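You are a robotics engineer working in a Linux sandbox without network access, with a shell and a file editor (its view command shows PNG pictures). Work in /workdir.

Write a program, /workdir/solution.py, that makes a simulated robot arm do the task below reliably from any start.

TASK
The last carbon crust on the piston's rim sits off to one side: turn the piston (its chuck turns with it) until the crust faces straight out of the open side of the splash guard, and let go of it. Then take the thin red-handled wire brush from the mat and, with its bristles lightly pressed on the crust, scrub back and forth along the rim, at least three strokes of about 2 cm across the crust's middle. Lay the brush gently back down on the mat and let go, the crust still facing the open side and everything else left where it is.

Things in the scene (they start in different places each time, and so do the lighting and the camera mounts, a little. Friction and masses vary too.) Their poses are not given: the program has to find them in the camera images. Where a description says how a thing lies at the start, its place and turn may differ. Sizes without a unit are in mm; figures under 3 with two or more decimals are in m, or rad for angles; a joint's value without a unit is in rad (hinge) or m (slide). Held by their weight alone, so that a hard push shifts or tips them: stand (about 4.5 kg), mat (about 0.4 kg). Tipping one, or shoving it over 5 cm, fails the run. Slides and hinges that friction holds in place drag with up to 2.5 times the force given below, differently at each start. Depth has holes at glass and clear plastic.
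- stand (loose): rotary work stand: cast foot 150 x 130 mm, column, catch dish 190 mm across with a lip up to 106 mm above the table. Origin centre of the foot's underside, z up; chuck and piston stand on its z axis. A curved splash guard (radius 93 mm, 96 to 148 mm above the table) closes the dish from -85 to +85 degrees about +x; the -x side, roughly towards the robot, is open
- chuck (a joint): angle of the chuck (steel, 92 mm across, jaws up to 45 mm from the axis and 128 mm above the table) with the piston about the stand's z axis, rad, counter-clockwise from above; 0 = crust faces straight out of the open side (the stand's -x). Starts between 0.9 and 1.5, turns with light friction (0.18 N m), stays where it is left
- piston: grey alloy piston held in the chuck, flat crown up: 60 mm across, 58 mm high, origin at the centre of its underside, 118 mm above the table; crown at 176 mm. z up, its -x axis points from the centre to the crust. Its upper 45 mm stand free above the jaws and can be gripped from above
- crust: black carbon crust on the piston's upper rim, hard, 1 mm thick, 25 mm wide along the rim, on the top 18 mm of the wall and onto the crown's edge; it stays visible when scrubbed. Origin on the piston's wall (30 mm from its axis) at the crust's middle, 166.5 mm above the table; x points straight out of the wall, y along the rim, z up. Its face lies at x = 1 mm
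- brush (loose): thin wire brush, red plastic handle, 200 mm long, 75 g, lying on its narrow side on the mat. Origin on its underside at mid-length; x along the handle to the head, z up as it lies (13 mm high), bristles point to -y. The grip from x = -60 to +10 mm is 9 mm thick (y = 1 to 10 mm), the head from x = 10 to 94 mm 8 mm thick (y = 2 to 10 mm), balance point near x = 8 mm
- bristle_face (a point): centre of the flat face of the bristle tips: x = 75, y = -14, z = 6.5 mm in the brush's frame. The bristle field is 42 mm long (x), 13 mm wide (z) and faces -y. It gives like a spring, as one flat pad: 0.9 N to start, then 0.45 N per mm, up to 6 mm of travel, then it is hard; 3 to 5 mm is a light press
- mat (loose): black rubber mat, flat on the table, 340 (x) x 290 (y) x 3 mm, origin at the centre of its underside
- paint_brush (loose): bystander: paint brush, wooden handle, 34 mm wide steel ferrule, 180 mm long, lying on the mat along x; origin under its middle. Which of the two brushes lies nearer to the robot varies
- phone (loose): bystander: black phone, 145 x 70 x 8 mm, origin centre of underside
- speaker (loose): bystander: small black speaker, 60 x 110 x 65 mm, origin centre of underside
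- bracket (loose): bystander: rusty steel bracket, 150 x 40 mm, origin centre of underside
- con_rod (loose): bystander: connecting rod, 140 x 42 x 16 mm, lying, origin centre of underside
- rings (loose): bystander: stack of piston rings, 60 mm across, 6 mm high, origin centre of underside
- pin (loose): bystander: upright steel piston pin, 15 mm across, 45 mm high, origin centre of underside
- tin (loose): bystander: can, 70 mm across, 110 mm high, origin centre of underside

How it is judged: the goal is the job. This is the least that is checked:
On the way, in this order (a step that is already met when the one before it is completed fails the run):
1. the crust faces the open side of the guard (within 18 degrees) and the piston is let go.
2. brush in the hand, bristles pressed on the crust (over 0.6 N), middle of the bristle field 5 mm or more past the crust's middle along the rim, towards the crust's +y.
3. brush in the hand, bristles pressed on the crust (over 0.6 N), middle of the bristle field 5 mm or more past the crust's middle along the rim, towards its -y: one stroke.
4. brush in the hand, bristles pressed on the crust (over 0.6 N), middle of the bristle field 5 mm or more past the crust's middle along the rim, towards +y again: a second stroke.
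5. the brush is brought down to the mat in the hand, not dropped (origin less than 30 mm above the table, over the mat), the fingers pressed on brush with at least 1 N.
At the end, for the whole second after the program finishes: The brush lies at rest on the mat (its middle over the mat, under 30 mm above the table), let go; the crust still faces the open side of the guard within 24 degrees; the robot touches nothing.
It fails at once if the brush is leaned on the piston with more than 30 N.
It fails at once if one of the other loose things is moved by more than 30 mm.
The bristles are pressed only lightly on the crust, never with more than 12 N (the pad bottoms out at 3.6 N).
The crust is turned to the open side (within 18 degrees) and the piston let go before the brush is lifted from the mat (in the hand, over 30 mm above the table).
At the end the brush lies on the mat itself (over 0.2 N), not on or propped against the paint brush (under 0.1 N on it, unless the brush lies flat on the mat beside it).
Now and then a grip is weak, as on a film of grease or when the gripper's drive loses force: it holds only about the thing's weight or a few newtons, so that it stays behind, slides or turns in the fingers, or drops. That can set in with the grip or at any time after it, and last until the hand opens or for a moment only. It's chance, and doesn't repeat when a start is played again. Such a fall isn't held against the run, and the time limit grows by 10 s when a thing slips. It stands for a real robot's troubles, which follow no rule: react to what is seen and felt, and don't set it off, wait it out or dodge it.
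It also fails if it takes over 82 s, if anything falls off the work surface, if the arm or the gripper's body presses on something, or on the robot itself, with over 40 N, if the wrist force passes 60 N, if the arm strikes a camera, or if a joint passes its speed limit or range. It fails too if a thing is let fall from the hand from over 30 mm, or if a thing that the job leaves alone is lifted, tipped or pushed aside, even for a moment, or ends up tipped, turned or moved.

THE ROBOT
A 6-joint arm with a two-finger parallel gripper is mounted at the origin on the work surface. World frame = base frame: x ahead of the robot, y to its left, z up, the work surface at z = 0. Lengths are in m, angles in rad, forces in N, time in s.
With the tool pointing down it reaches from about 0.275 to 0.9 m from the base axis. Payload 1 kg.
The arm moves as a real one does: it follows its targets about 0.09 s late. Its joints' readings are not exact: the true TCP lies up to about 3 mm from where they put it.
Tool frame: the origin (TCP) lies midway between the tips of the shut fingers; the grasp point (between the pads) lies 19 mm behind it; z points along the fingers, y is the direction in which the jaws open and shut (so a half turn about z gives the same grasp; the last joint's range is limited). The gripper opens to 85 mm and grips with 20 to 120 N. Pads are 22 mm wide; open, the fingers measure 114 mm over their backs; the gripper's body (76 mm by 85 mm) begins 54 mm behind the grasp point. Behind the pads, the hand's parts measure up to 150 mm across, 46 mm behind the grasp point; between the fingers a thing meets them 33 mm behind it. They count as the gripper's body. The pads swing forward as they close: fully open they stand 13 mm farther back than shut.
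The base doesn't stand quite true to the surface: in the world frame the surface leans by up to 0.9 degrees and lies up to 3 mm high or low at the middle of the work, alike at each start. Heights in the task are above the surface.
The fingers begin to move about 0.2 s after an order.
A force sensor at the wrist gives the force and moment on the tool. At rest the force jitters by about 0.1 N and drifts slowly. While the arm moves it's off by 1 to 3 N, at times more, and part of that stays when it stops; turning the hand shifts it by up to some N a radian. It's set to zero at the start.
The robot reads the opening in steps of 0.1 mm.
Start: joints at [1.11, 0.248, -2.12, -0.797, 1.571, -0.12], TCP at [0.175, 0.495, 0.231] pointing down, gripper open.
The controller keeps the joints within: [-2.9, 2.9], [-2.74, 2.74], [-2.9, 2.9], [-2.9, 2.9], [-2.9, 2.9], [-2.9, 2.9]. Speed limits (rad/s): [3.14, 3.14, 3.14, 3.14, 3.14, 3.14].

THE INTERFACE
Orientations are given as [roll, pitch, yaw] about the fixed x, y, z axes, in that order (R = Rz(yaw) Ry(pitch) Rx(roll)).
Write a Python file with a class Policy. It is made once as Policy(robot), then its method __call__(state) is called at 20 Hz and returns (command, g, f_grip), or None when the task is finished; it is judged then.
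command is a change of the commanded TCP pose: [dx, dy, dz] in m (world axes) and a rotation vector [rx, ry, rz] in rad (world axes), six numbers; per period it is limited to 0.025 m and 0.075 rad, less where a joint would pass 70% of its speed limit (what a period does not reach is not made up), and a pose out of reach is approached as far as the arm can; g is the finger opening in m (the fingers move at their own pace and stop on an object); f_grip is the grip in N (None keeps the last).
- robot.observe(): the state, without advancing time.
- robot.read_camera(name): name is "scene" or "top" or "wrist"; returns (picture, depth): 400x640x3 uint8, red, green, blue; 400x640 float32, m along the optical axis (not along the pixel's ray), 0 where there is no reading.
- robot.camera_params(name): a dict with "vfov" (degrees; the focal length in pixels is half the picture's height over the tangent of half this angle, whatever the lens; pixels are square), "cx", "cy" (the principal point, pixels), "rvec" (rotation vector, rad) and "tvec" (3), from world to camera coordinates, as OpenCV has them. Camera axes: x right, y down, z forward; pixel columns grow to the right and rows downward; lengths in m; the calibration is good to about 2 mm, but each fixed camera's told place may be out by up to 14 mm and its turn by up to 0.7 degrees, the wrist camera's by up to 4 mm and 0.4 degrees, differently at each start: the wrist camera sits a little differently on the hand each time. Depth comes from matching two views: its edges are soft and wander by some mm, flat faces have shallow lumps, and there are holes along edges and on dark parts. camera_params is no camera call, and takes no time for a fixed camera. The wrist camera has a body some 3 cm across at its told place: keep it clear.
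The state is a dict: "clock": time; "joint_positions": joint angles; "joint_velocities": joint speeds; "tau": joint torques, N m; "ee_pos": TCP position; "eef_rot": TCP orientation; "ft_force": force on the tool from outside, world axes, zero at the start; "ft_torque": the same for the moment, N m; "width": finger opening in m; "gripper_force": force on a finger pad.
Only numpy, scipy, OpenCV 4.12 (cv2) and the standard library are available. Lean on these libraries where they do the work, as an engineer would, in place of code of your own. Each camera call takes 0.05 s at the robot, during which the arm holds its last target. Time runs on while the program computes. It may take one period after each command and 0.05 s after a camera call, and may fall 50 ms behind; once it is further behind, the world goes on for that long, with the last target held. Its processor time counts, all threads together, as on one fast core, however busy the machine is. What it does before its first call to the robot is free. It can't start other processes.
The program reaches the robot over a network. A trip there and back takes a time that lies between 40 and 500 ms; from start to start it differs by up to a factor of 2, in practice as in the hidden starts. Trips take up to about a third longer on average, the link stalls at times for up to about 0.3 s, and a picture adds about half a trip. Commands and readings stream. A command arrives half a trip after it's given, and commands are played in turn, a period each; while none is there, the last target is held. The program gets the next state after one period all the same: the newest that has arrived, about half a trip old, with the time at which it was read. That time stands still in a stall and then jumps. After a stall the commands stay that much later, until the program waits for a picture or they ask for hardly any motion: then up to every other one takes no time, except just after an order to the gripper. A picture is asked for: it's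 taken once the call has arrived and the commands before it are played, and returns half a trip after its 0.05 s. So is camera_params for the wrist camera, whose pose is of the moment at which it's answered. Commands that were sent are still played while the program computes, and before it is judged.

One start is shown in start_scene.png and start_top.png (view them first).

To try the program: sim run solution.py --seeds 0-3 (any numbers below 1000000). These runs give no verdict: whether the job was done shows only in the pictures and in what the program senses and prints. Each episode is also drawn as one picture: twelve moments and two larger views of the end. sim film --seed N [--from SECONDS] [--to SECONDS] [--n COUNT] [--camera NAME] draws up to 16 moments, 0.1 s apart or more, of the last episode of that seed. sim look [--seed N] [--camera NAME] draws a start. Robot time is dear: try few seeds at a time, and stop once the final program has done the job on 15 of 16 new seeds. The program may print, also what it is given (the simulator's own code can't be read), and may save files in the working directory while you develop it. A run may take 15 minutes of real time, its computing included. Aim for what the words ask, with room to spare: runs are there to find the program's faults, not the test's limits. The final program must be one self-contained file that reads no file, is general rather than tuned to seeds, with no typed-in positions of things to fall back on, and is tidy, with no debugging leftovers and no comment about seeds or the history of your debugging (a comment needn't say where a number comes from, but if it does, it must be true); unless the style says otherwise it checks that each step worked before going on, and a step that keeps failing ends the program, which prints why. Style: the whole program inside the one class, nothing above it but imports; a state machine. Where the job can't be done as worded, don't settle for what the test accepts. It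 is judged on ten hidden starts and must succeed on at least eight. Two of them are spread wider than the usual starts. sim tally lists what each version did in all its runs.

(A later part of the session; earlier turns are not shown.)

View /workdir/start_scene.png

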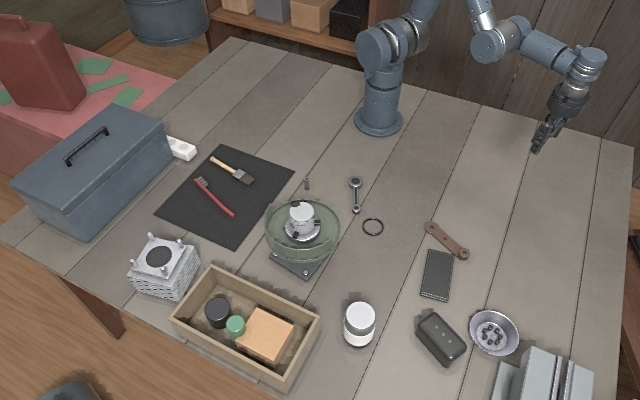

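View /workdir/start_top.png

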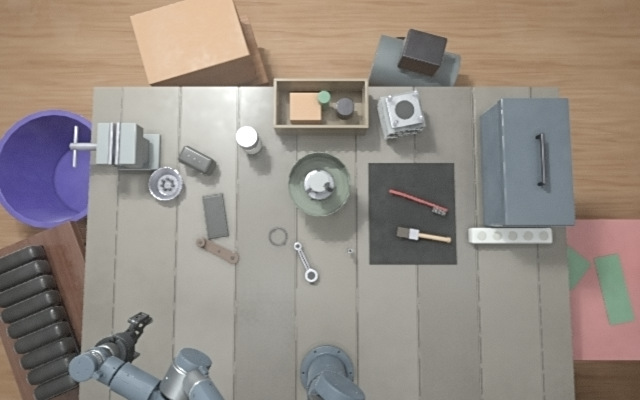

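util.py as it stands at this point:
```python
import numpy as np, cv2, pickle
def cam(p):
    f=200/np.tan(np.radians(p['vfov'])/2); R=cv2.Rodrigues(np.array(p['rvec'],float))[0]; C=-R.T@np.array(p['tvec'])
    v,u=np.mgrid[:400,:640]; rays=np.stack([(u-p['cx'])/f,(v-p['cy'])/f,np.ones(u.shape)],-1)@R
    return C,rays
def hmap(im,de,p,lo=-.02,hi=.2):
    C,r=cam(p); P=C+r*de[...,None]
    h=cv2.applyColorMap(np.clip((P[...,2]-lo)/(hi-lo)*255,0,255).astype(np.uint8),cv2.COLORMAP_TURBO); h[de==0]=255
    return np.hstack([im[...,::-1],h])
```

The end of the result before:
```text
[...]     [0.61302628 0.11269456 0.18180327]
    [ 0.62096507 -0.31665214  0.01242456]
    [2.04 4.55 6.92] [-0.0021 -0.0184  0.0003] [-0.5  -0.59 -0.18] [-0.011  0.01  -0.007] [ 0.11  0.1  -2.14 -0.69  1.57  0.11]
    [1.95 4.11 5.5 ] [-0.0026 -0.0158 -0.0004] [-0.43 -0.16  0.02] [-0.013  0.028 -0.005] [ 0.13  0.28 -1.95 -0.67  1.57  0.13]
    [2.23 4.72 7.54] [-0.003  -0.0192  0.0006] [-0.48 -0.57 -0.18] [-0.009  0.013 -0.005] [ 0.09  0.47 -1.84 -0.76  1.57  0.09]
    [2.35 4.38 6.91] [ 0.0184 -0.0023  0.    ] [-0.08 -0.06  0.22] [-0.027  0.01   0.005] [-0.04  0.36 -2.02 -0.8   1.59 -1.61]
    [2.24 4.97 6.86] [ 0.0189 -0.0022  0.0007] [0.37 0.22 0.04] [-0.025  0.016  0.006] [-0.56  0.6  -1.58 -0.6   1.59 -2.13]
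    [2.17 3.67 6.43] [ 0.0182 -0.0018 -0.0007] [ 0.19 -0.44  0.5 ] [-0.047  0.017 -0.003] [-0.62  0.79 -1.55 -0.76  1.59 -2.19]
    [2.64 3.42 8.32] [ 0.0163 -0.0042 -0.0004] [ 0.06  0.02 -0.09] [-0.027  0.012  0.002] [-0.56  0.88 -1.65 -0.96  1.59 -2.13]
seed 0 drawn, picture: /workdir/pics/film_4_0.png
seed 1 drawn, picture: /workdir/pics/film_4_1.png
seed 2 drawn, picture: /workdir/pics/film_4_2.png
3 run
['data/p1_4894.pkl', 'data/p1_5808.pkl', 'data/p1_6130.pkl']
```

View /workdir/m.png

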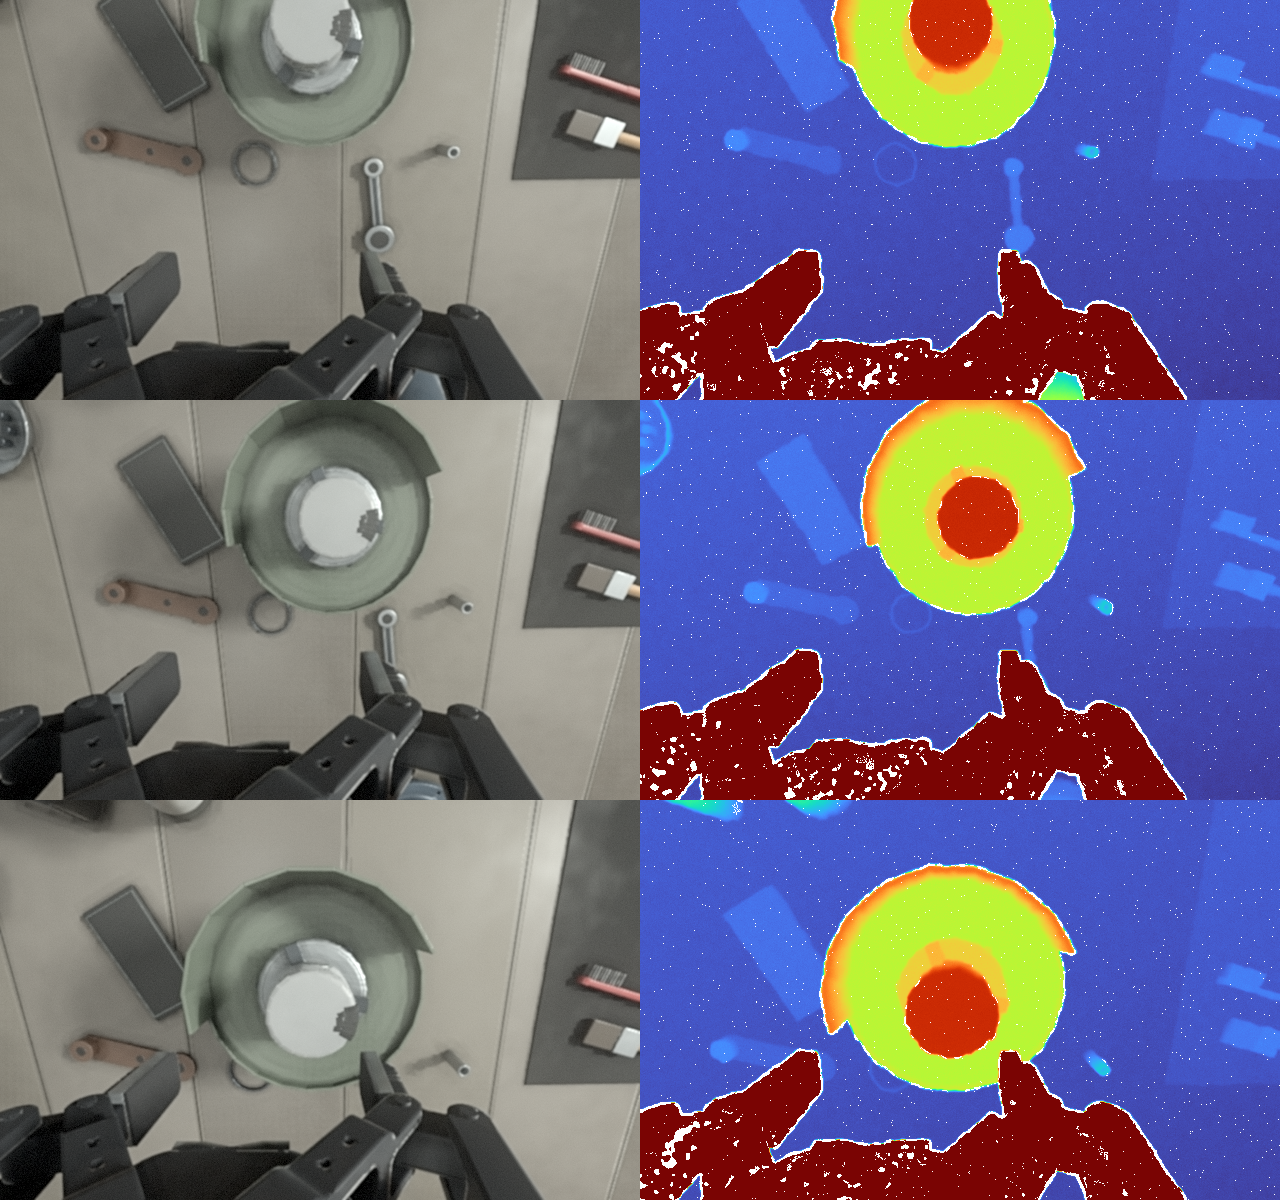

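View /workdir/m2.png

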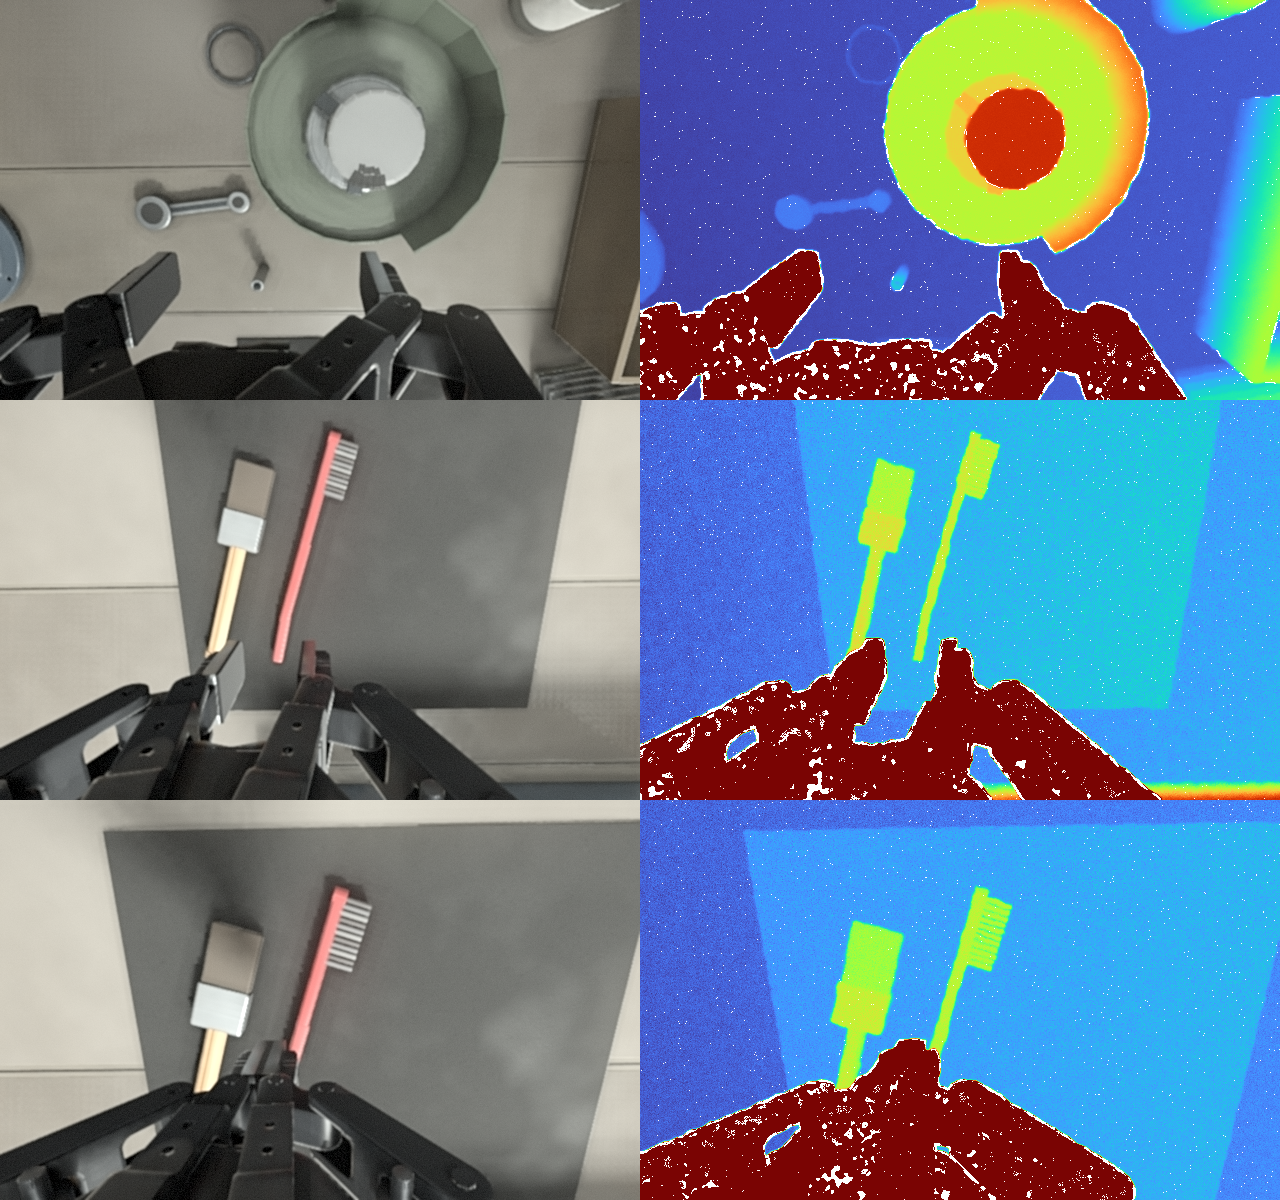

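```bash
cd /workdir; python3 -c "import matplotlib" ; cat > an.py <<'E'
from util import *
from scipy.spatial.transform import Rotation as Rot
np.set_printoptions(suppress=True,linewidth=200,precision=3)
d=pickle.load(open('data/p1_5808.pkl','rb'))
L=d['log']
for st,p,r in L[:4]+L[40:130:2]:
    print('%.2f'%st['clock'],(p*1e3).round(1),((st['ee_pos']-p)*1e3).round(1),st['ft_force'].round(2),st['ft_torque'].round(3))
for st,p,r in L[-85::4]: print('%.2f'%st['clock'],st['width'],st['gripper_force'])
import glob
ims=[]
for f in sorted(glob.glob('data/p1*')):
    d=pickle.load(open(f,'rb'))
    for k in 'bcd':
        im,de,p,st=d[k]; C,r=cam(p); P=C+r*de[...,None]
        m=(abs(P[...,2]-.176)<.008)&(de>0); z=np.median(P[m][:,2]); m&=abs(P[...,2]-z)<.002
        Q=P[m]; (c,rad)=cv2.minEnclosingCircle((Q[:,:2]*1e3).astype(np.float32))
        Re=Rot.from_euler('xyz',st['eef_rot']).as_matrix()
        t=(abs(P[...,2])<.012)&(de>0);T=P[t]
        for i in range(4):
            A=np.c_[T[:,:2]-Q[:,:2].mean(0),np.ones(len(T))];w=np.linalg.lstsq(A,T[:,2],rcond=None)[0];e=A@w-T[:,2];T=T[abs(e)<2*e.std()]
        print(k,np.array(c),round(rad,2),round(z*1e3,2),Q[:,2].std().round(5),Re.T@(C-st['ee_pos'])*1e3,w*1e3,e.std().round(5))
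    ims.append(np.hstack([cv2.resize(d['c'][0][130:290,240:400],None,fx=3,fy=3,interpolation=cv2.INTER_CUBIC),cv2.resize(d['f'][0],(768,480))]))
cv2.imwrite('m.png',np.vstack(ims)[...,::-1])
E
python3 an.py
```

View /workdir/m.png

```text
0.00 [173.3 490.4 224.4] [0. 0. 0.] [0. 0. 0.] [-0. -0.  0.]
0.27 [173.6 489.9 224.4] [-0.2  0.6  0.2] [-0.06 -0.07  0.24] [ 0.004 -0.01  -0.   ]
0.37 [174.5 488.5 224.6] [-1.3  1.7 -0.5] [-0.35 -0.45 -0.57] [-0.025  0.013  0.003]
0.42 [176.  486.2 224.8] [-2.6  4.3 -0.3] [-0.39 -0.12  0.13] [-0.001 -0.003 -0.   ]
2.27 [413.3 112.9 263.8] [-21.5  39.5   4.7] [ 1.49 -0.77  0.95] [-0.066 -0.033 -0.007]
2.37 [424.   96.1 265.6] [-19.5  35.9   5. ] [ 1.   -1.33 -0.53] [-0.089 -0.035 -0.018]
2.47 [433.1  81.7 267.1] [-16.9  31.8   5.4] [ 1.81 -1.21  0.07] [-0.075 -0.045 -0.022]
2.57 [440.6  70.  268.3] [-14.1  27.1   5.9] [ 1.91 -1.98  0.4 ] [-0.083 -0.047 -0.025]
2.67 [446.1  61.2 269.2] [-10.8  21.9   6.4] [ 1.78 -1.68 -0.25] [-0.083 -0.041 -0.014]
2.77 [449.6  55.7 269.8] [-7.  16.3  6.7] [ 2.59 -0.8  -0.77] [-0.092 -0.051 -0.022]
2.87 [450.8  53.9 270. ] [-2.5 10.2  7. ] [ 1.82 -2.44  0.17] [-0.097 -0.049 -0.021]
2.97 [450.8  53.9 270. ] [0.7 5.6 7. ] [ 2.13 -1.75  0.44] [-0.1   -0.058 -0.017]
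3.07 [450.8  53.9 270. ] [1.7 4.4 7. ] [ 1.95 -1.65 -0.18] [-0.074 -0.045 -0.023]
3.17 [450.8  53.9 270. ] [1.8 4.5 6.9] [ 1.7  -1.54 -0.56] [-0.08  -0.046 -0.015]
3.27 [450.8  53.9 270. ] [2.  4.5 6.9] [ 2.06 -1.54 -0.11] [-0.068 -0.041 -0.02 ]
3.37 [450.8  53.9 270. ] [2.  4.5 6.9] [ 1.8  -1.9  -0.04] [-0.077 -0.039 -0.019]
3.72 [458.1  55.9 269. ] [-5.2  2.4  7.9] [ 1.56 -1.47 -0.27] [-0.071 -0.022 -0.02 ]
3.82 [475.4  60.9 266.5] [-19.4  -2.5  10. ] [ 1.19 -2.08  0.29] [-0.103  0.053 -0.022]
3.92 [496.2  66.8 263.5] [-28.6  -5.7  10.4] [ 0.88 -2.09 -0.98] [-0.11   0.042 -0.012]
4.02 [513.5  71.8 261. ] [-27.3  -5.6   9.9] [ 1.11 -1.05  0.45] [-0.085 -0.031 -0.019]
4.12 [520.8  73.9 260. ] [-15.1  -2.2   7.4] [ 2.78 -2.51 -0.08] [-0.077 -0.092 -0.028]
4.22 [520.8  73.9 260. ] [-1.9  1.5  4.8] [ 3.51 -1.91  0.22] [-0.058 -0.151 -0.025]
4.32 [520.8  73.9 260. ] [1.1 3.  4.7] [ 1.86 -1.5  -0.55] [-0.079 -0.054 -0.019]
4.42 [520.8  73.9 260. ] [1.7 3.7 5.4] [ 1.64 -1.57 -0.19] [-0.073 -0.047 -0.021]
4.52 [520.8  73.9 260. ] [1.7 4.1 5.5] [ 1.64 -1.82 -0.26] [-0.08  -0.037 -0.02 ]
4.62 [520.8  73.9 260. ] [1.8 4.3 5.5] [ 1.41 -2.04 -0.27] [-0.066 -0.031 -0.018]
4.94 [527.   71.8 254.8] [-4.2  6.7 11.8] [ 1.67 -1.63  0.03] [-0.069 -0.022 -0.024]
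5.04 [541.9  66.8 242.4] [-16.3  11.8  25.1] [ 0.11 -2.29  0.81] [-0.078  0.055 -0.025]
5.14 [559.7  60.9 227.6] [-22.9  15.3  32.5] [-0.31 -2.41 -1.02] [-0.084  0.011 -0.02 ]
5.24 [574.6  55.9 215.2] [-22.3  15.   29.7] [ 1.92 -2.66  0.25] [-0.07  -0.018 -0.022]
5.34 [580.8  53.9 210. ] [-12.1  11.4  19.8] [ 2.23 -1.89 -0.04] [-0.077 -0.07  -0.018]
5.44 [580.8  53.9 210. ] [-1.4  7.3  8.9] [ 2.47 -2.16 -0.64] [-0.102 -0.111 -0.022]
5.54 [580.8  53.9 210. ] [1.5 6.  6.8] [ 1.86 -1.91 -0.49] [-0.079 -0.043 -0.023]
5.64 [580.8  53.9 210. ] [2.6 5.6 7.9] [ 1.72 -1.59  0.2 ] [-0.067 -0.056 -0.015]
5.74 [580.8  53.9 210. ] [2.5 5.2 7.7] [ 2.07 -1.81  0.25] [-0.072 -0.033 -0.014]
5.84 [580.8  53.9 210. ] [2.4 4.8 7.6] [ 2.02 -1.8  -0.26] [-0.068 -0.039 -0.021]
6.17 [580.4  53.3 210. ] [2.9 4.9 7.7] [ 1.49 -1.47 -0.02] [-0.069 -0.04  -0.013]
6.27 [579.4  51.8 210. ] [4.  6.2 7.8] [ 1.53 -1.87 -0.18] [-0.059 -0.038 -0.025]
6.37 [577.8  49.3 210. ] [5.6 7.6 7.6] [ 1.82 -1.66  0.12] [-0.051 -0.06  -0.028]
6.47 [575.6  46.1 210. ] [6.2 8.9 6. ] [ 1.31 -1.59  0.05] [-0.057 -0.051 -0.026]
6.57 [573.   42.1 210. ] [ 6.7 10.   5.2] [ 1.02 -1.95 -0.44] [-0.057 -0.038 -0.024]
6.67 [570.   37.7 210. ] [ 7.5 10.9  5.4] [ 2.47 -1.29 -0.14] [-0.04  -0.039 -0.02 ]
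6.77 [566.7  32.7 210. ] [ 7.9 11.6  5.4] [ 1.49 -1.42 -0.4 ] [-0.053 -0.039 -0.011]
6.87 [563.2  27.5 210. ] [ 8.4 12.2  5.5] [ 1.54 -0.61  0.88] [-0.034 -0.024 -0.013]
6.97 [559.5  22.  210. ] [ 8.7 12.6  5.5] [ 1.21 -0.75  0.08] [-0.033 -0.02  -0.005]
7.07 [555.8  16.4 210. ] [ 8.8 12.8  5.6] [ 0.87 -0.52  0.4 ] [-0.036 -0.021 -0.017]
7.17 [552.1  10.8 210. ] [ 8.9 12.9  5.7] [1.18 0.71 1.26] [-0.03  -0.02  -0.025]
7.27 [548.4   5.3 210. ] [ 8.8 12.7  5.7] [ 0.18  0.52 -0.1 ] [-0.022 -0.015 -0.009]
7.37 [544.9  -0.  210. ] [ 8.6 12.4  5.8] [0.89 0.24 0.15] [-0.025 -0.002 -0.003]
8.27 0.08503000000000001 0.0
8.47 0.08503000000000001 0.0
8.88 0.08503000000000001 0.0
9.08 0.08162 0.0
9.28 0.05368 0.0
9.45 0.030250000000000003 0.0
9.68 0.03003 0.0
9.88 0.03003 0.0
10.08 0.03003 0.0
10.28 0.03003 0.0
10.48 0.03003 0.0
10.68 0.03003 0.0
10.88 0.03003 0.0
11.08 0.03003 0.0
11.28 0.03003 0.0
11.48 0.03003 0.0
11.68 0.03003 0.0
12.10 0.03003 0.0
12.30 0.01298 0.0
12.50 0.0 0.0
12.70 0.0 0.0
12.90 0.0 0.0
b [411.382 216.623] 146.04 177.05 0.00077 [  66.935   21.823 -141.844] [14.649  3.003  1.877] 0.00093
c [454.809 129.589] 101.06 175.71 0.00072 [  66.958   21.835 -141.896] [11.4    2.39   0.402] 0.00094
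d [502.344 109.147] 55.7 175.21 0.00075 [  66.945   21.835 -141.864] [10.691  0.2   -0.299] 0.00068
b [468.059 172.794] 190.98 176.74 0.00075 [  66.939   21.836 -141.866] [13.773  4.281  1.616] 0.00118
c [501.516  19.33 ] 128.36 175.88 0.00072 [  66.934   21.839 -141.861] [6.936 3.416 0.587] 0.00111
d [486.966 -36.746] 157.77 175.29 0.00075 [  66.948   21.835 -141.859] [ 6.268 -1.57  -0.586] 0.00088
b [549.868 195.931] 132.28 175.49 0.00077 [  66.941   21.843 -141.851] [13.156 -3.271 -0.148] 0.00113
c [551.94  161.966] 148.98 174.71 0.00072 [  66.948   21.821 -141.865] [ 8.934 -3.889 -0.842] 0.00108
d [616.194  57.767] 80.44 174.57 0.00075 [  66.937   21.835 -141.88 ] [15.32   1.407 -1.456] 0.00077
Traceback (most recent call last):
  File "<string>", line 1, in <module>
    import matplotlib
ModuleNotFoundError: No module named 'matplotlib'
```

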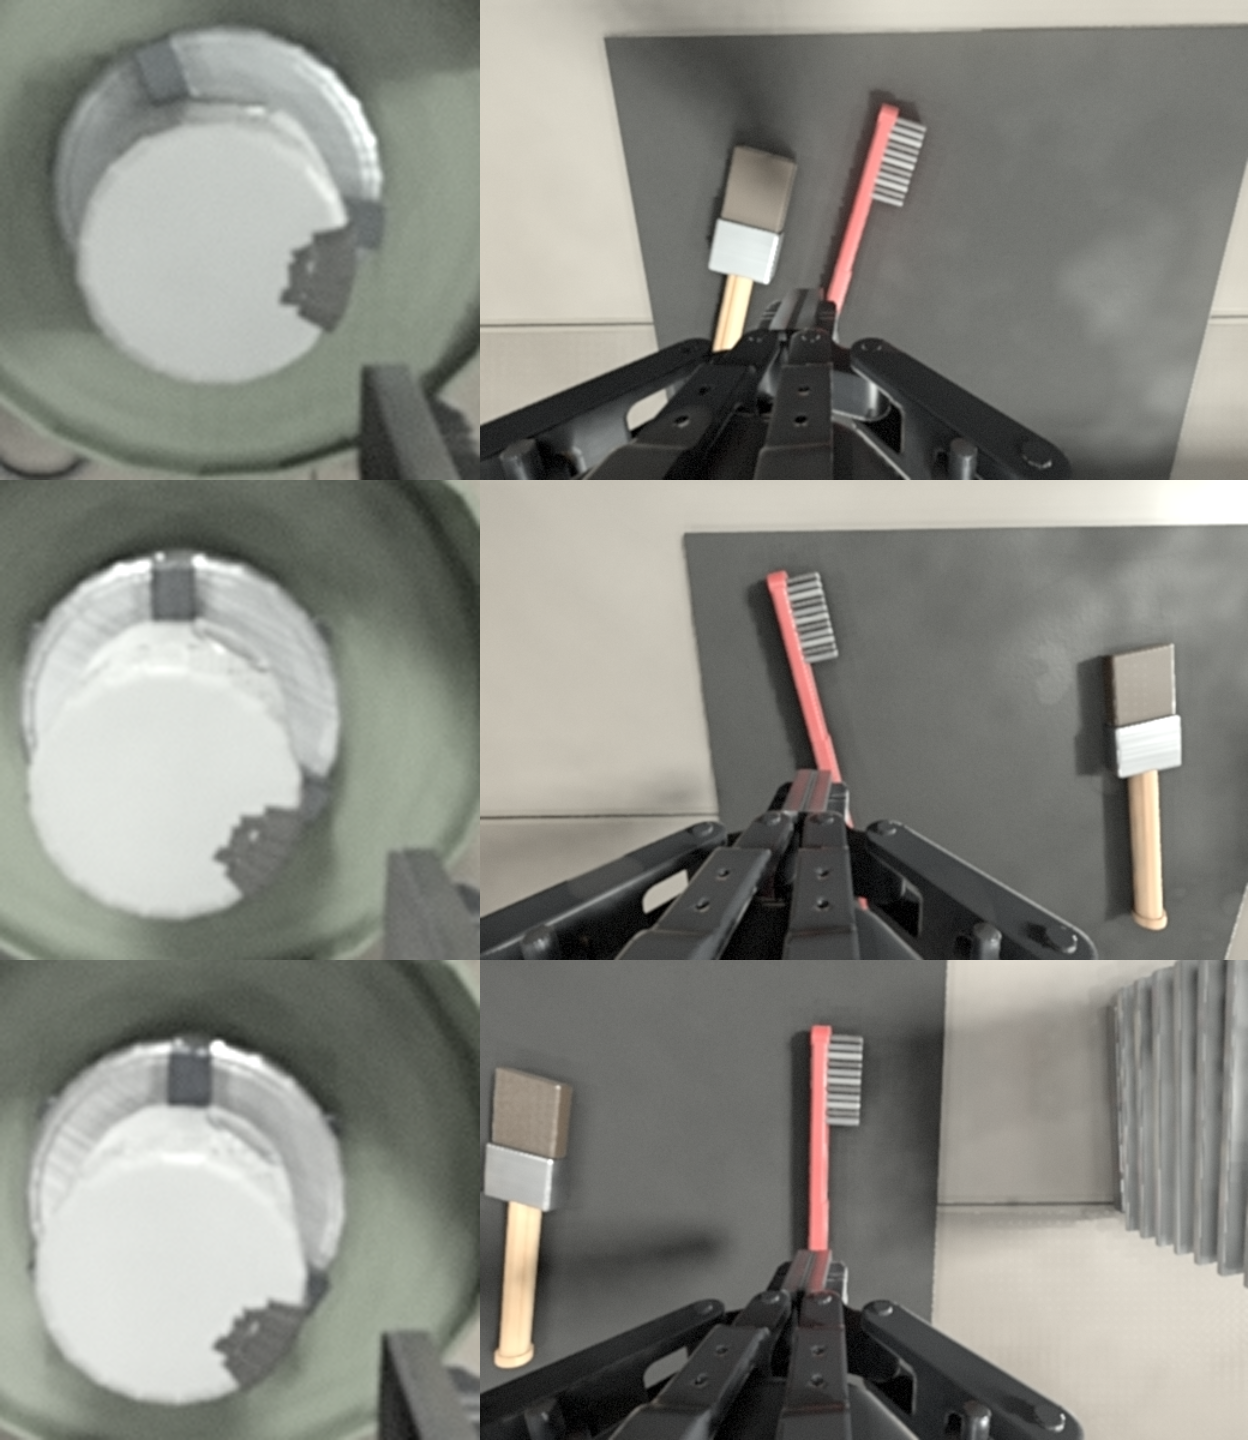

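```bash
cd /workdir; cat > an.py <<'E'
from util import *
from scipy.spatial.transform import Rotation as Rot
from scipy.optimize import least_squares
np.set_printoptions(suppress=True,linewidth=200,precision=2)
import glob
def sc(a,b,col,x0,x1,y0,y1,k=5):
    I=np.full(((y1-y0)*k,(x1-x0)*k,3),255,np.uint8)
    for x in range(x0,x1,10): I[:,(x-x0)*k]=(255,200,200) if x else (255,0,0)
    for y in range(y0,y1,10): I[(y-y0)*k]=(255,200,200) if y else (255,0,0)
    u=((a-x0)*k).astype(int);v=((b-y0)*k).astype(int);m=(u>=0)&(v>=0)&(u<I.shape[1])&(v<I.shape[0]);I[v[m],u[m]]=col[m]
    return I
rows=[];rows2=[]
for f in sorted(glob.glob('data/p1*')):
    d=pickle.load(open(f,'rb')); cs=[]
    for k in 'bcd':
        im,de,p,st=d[k]; C,r=cam(p); P=C+r*de[...,None]
        m=(abs(P[...,2]-.176)<.008)&(de>0); z=np.median(P[m][:,2]); m&=abs(P[...,2]-z)<.003
        ct=max(cv2.findContours(m.astype(np.uint8),0,1)[0],key=cv2.contourArea)[:,0]
        rr=r[ct[:,1],ct[:,0]]; E=(C+rr*((z-C[2])/rr[:,2:]))[:,:2]*1e3
        s=least_squares(lambda c:np.linalg.norm(E-c[:2],axis=1)-c[2],[*E.mean(0),30]);print(k,s.x,s.fun.std().round(2),z*1e3); cs.append(s.x[:2])
    R0=np.array([[1,0],[0,-1]]);R1=np.array([[0,1],[1,0]]);print('mount err',np.linalg.solve(R0-R1,cs[1]-cs[2]))
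    for k in 'bcdef':
        im,de,p,st=d[k]; C,r=cam(p); P=C+r*de[...,None]
        Re=Rot.from_euler('xyz',st['eef_rot']).as_matrix(); T=((P-st['ee_pos'])@Re*1e3)[de>0]; col=im[de>0]
        m=T[:,2]<12;T=T[m];col=col[m]
        out=[]
        for sg in(-1,1):
            F=T[T[:,1]*sg>0]; tip=np.sort(F[:,2])[-15]; B=F[(F[:,2]>tip-20)&(F[:,2]<tip-3)]; x=np.percentile(B[:,0],90); B=B[B[:,0]>x-1.5]
            out+=[tip,x,*np.percentile(B[:,1],[3,50,97])]
        print(k,np.array(out))
        if k=='c': rows.append(np.hstack([sc(T[:,1],T[:,2],col,-80,80,-70,10,6),sc(T[:,0],T[:,2],col,-30,40,-70,10,6)]))
    im,de,p,st=d['e']; C,r=cam(p); P=(C+r*de[...,None])*1e3
    i=im.astype(int); m=(i[...,0]>1.4*i[...,1])&(i[...,0]>90)&(abs(P[...,2])<30)&(i[...,1]<i[...,2]+20)
    Q=P[m];c=Q.mean(0);a=np.linalg.svd(Q[:,:2]-c[:2],full_matrices=False)[2][0];a*=np.sign(a[1]);R=np.array([[a[0],a[1],0],[-a[1],a[0],0],[0,0,1]])
    L=(P[de>0]-c)@R.T;col=im[de>0][:,::-1];m=abs(L[:,1])<30
    rows2+=[cv2.erode(sc(L[m,0],-L[m,1],col[m],-120,120,-20,30,6),np.ones((4,4))),cv2.erode(sc(L[m,0],-L[m,2],col[m],-120,120,-10,20,6),np.ones((2,2)))]
cv2.imwrite('m.png',np.vstack(rows));cv2.imwrite('m2.png',np.vstack(rows2))
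E
python3 an.py
```

View /workdir/m.png

View /workdir/m2.png

```text
b [499.66 139.41  28.21] 0.57 177.05346611995276
c [500.03 138.26  28.47] 0.59 175.70630606414505
d [497.39 135.34  28.5 ] 0.53 175.20923465762905
mount err [-0.14 -2.78]
b [  5.8    4.4  -57.22 -47.42 -44.68   0.68   8.39  40.96  43.71  46.97]
c [  4.96   3.32 -58.38 -46.32 -44.39   4.3    3.68  41.06  45.22  50.34]
d [  2.18   5.93 -55.49 -47.29 -44.12   4.25   5.16  41.12  43.32  48.59]
e [  8.16   9.03 -23.09 -18.91 -16.4    6.3    9.39  14.41  17.11  19.44]
f [ 6.38  9.63 -7.15 -3.56 -0.34  5.27  9.67  0.12  2.26  4.19]
b [577.94  52.73  28.33] 0.73 176.73941684644907
c [578.31  51.6   28.6 ] 0.67 175.87795484775472
d [580.22  51.89  28.46] 0.46 175.2899327482089
mount err [-0.81  1.1 ]
b [  7.54   2.33 -54.84 -48.16 -42.27   5.06   2.85  45.46  47.98  54.94]
c [  8.5    0.49 -55.25 -50.93 -42.7    4.38   4.58  45.86  48.33  52.72]
d [  6.94   3.7  -53.23 -48.53 -42.23   5.23   4.37  45.45  48.14  53.7 ]
e [  9.44   7.61 -19.33 -15.03 -12.8    5.08   8.66  18.03  20.41  22.78]
f [ 2.67  8.99 -4.06 -1.83 -0.2   5.56  8.79  0.26  5.04  9.02]
b [607.89 109.93  28.21] 0.59 175.4868658713073
c [608.5  109.62  28.54] 0.75 174.71342994149725
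d [611.39 108.87  28.55] 0.65 174.57495695726277
mount err [-1.82  1.07]
b [  4.31   4.53 -51.48 -41.79 -40.96   3.81   4.96  44.49  48.28  51.47]
c [  5.45   4.3  -53.41 -42.48 -41.04   2.67   5.22  44.32  46.4   51.2 ]
d [  6.07   4.11 -52.61 -44.96 -41.52   6.91   3.14  45.12  47.16  52.63]
e [  8.17   7.74 -19.47 -16.22 -14.04  11.72  73.22 171.19 172.25 173.18]
f [  6.17   8.26  -4.77  -2.35  -0.25  11.86 103.61 138.78 142.35 146.46]
```

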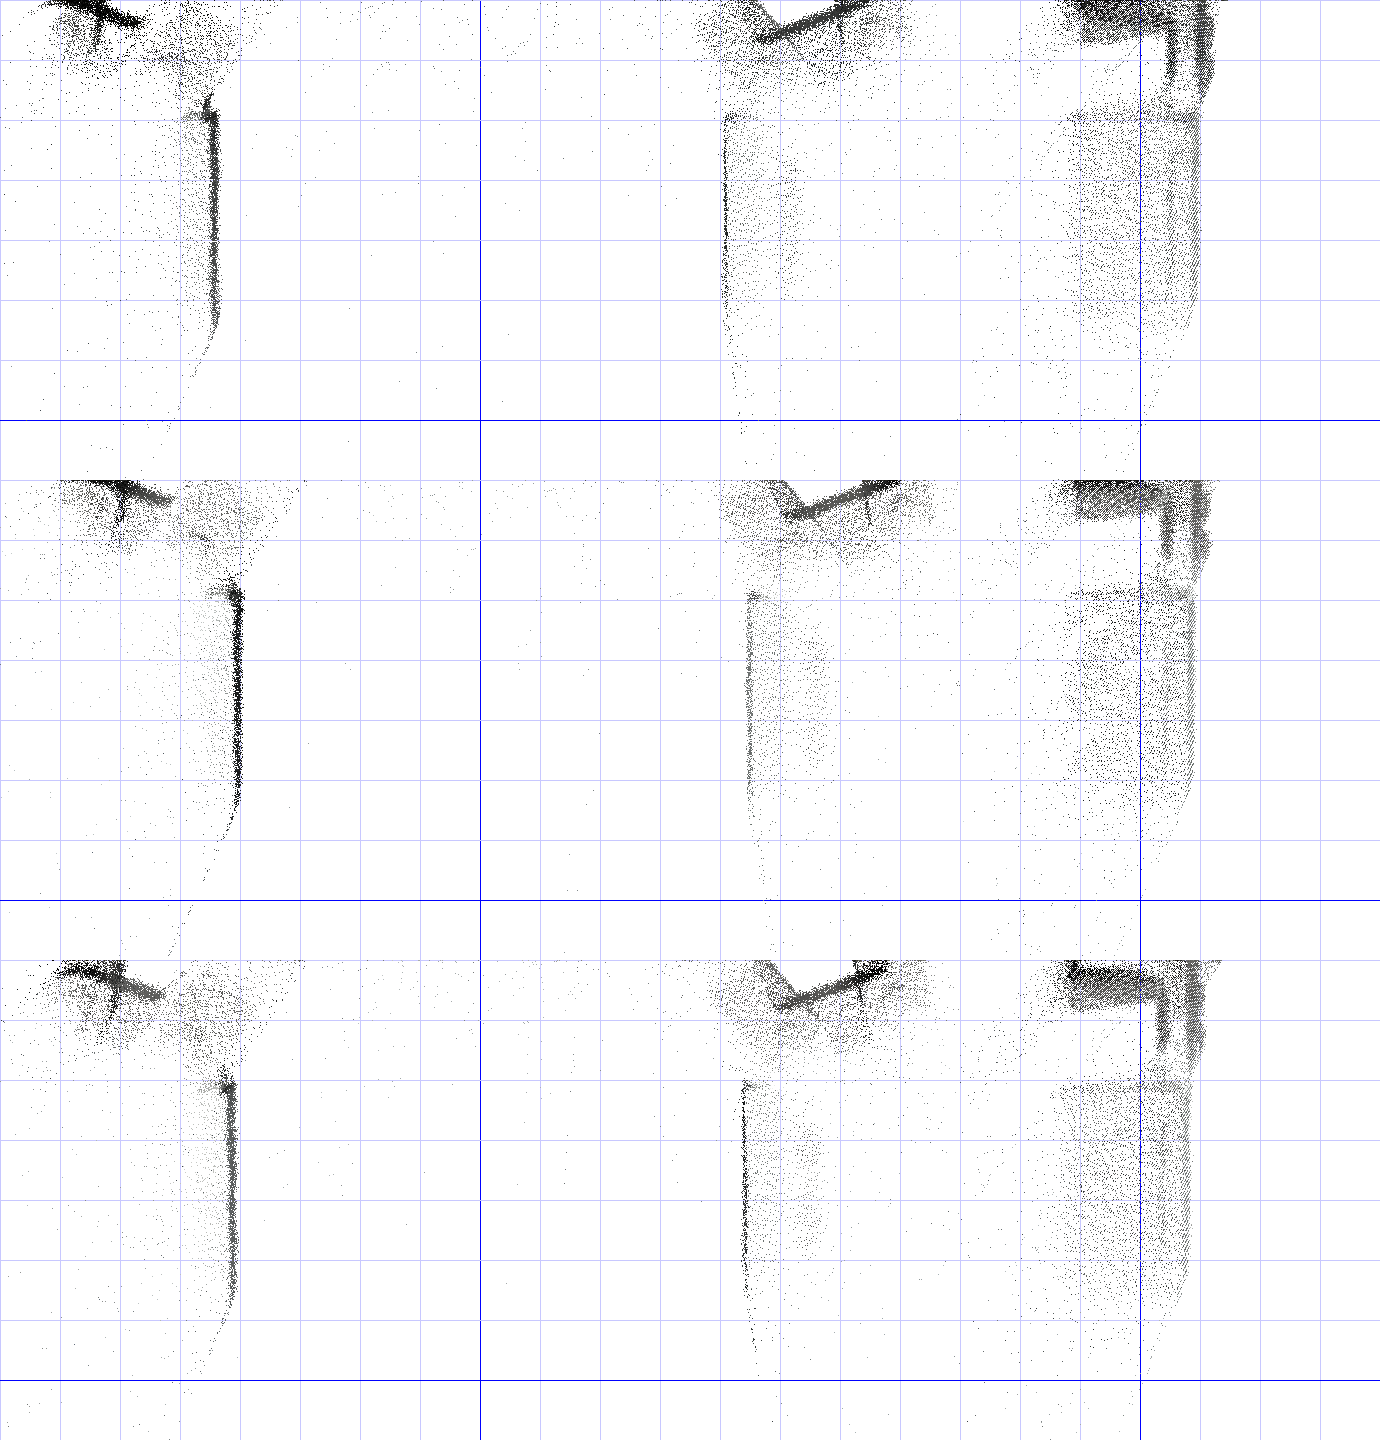

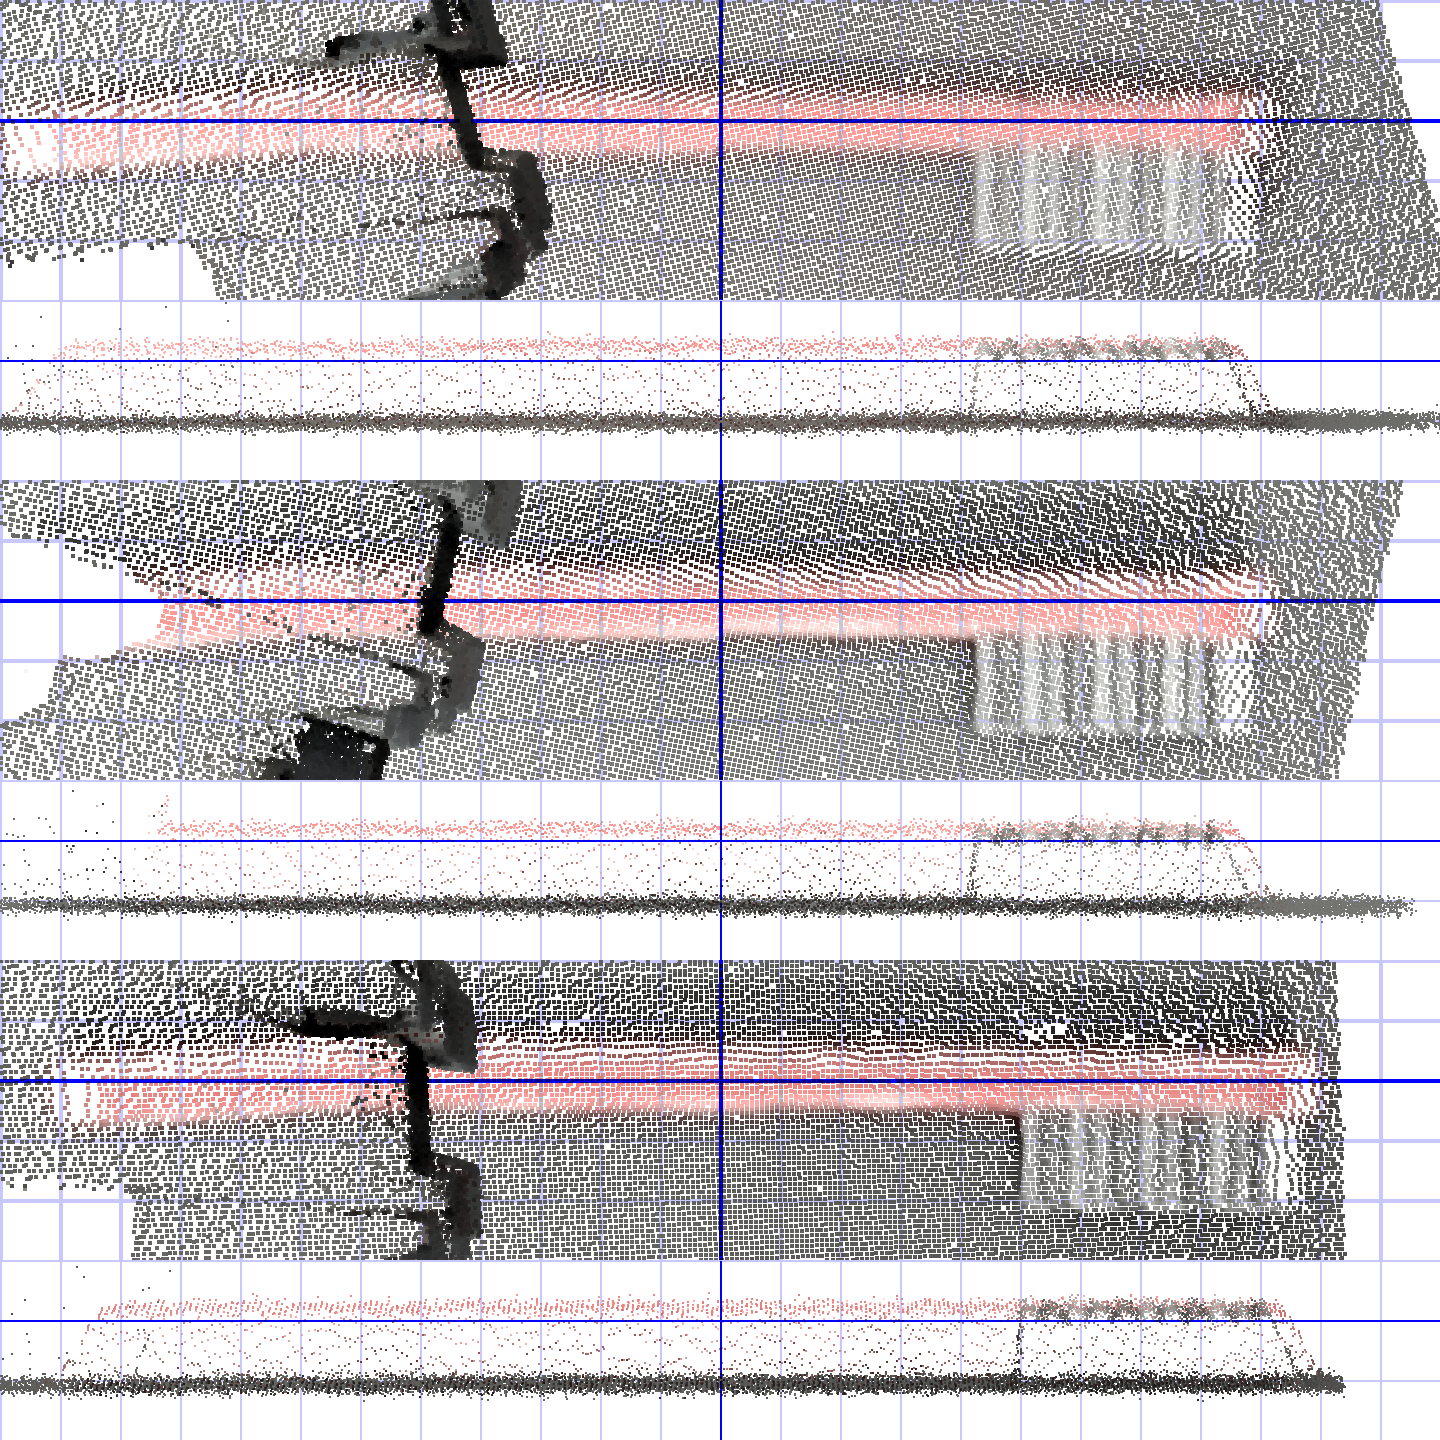

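```bash
cd /workdir; for s in $(seq 8 42); do sim look --seed $s --camera top; done | awk '{print $2}' > l.txt; python3 -c "
import cv2,numpy as np
im=[cv2.putText(cv2.imread(f.strip())[105:305,210:490].copy(),str(i+8),(5,190),0,.6,(0,0,255),2) for i,f in enumerate(open('l.txt'))]
cv2.imwrite('m.png',np.vstack([np.hstack(im[i:i+5]) for i in range(0,35,5)]))"
```

View /workdir/m.png

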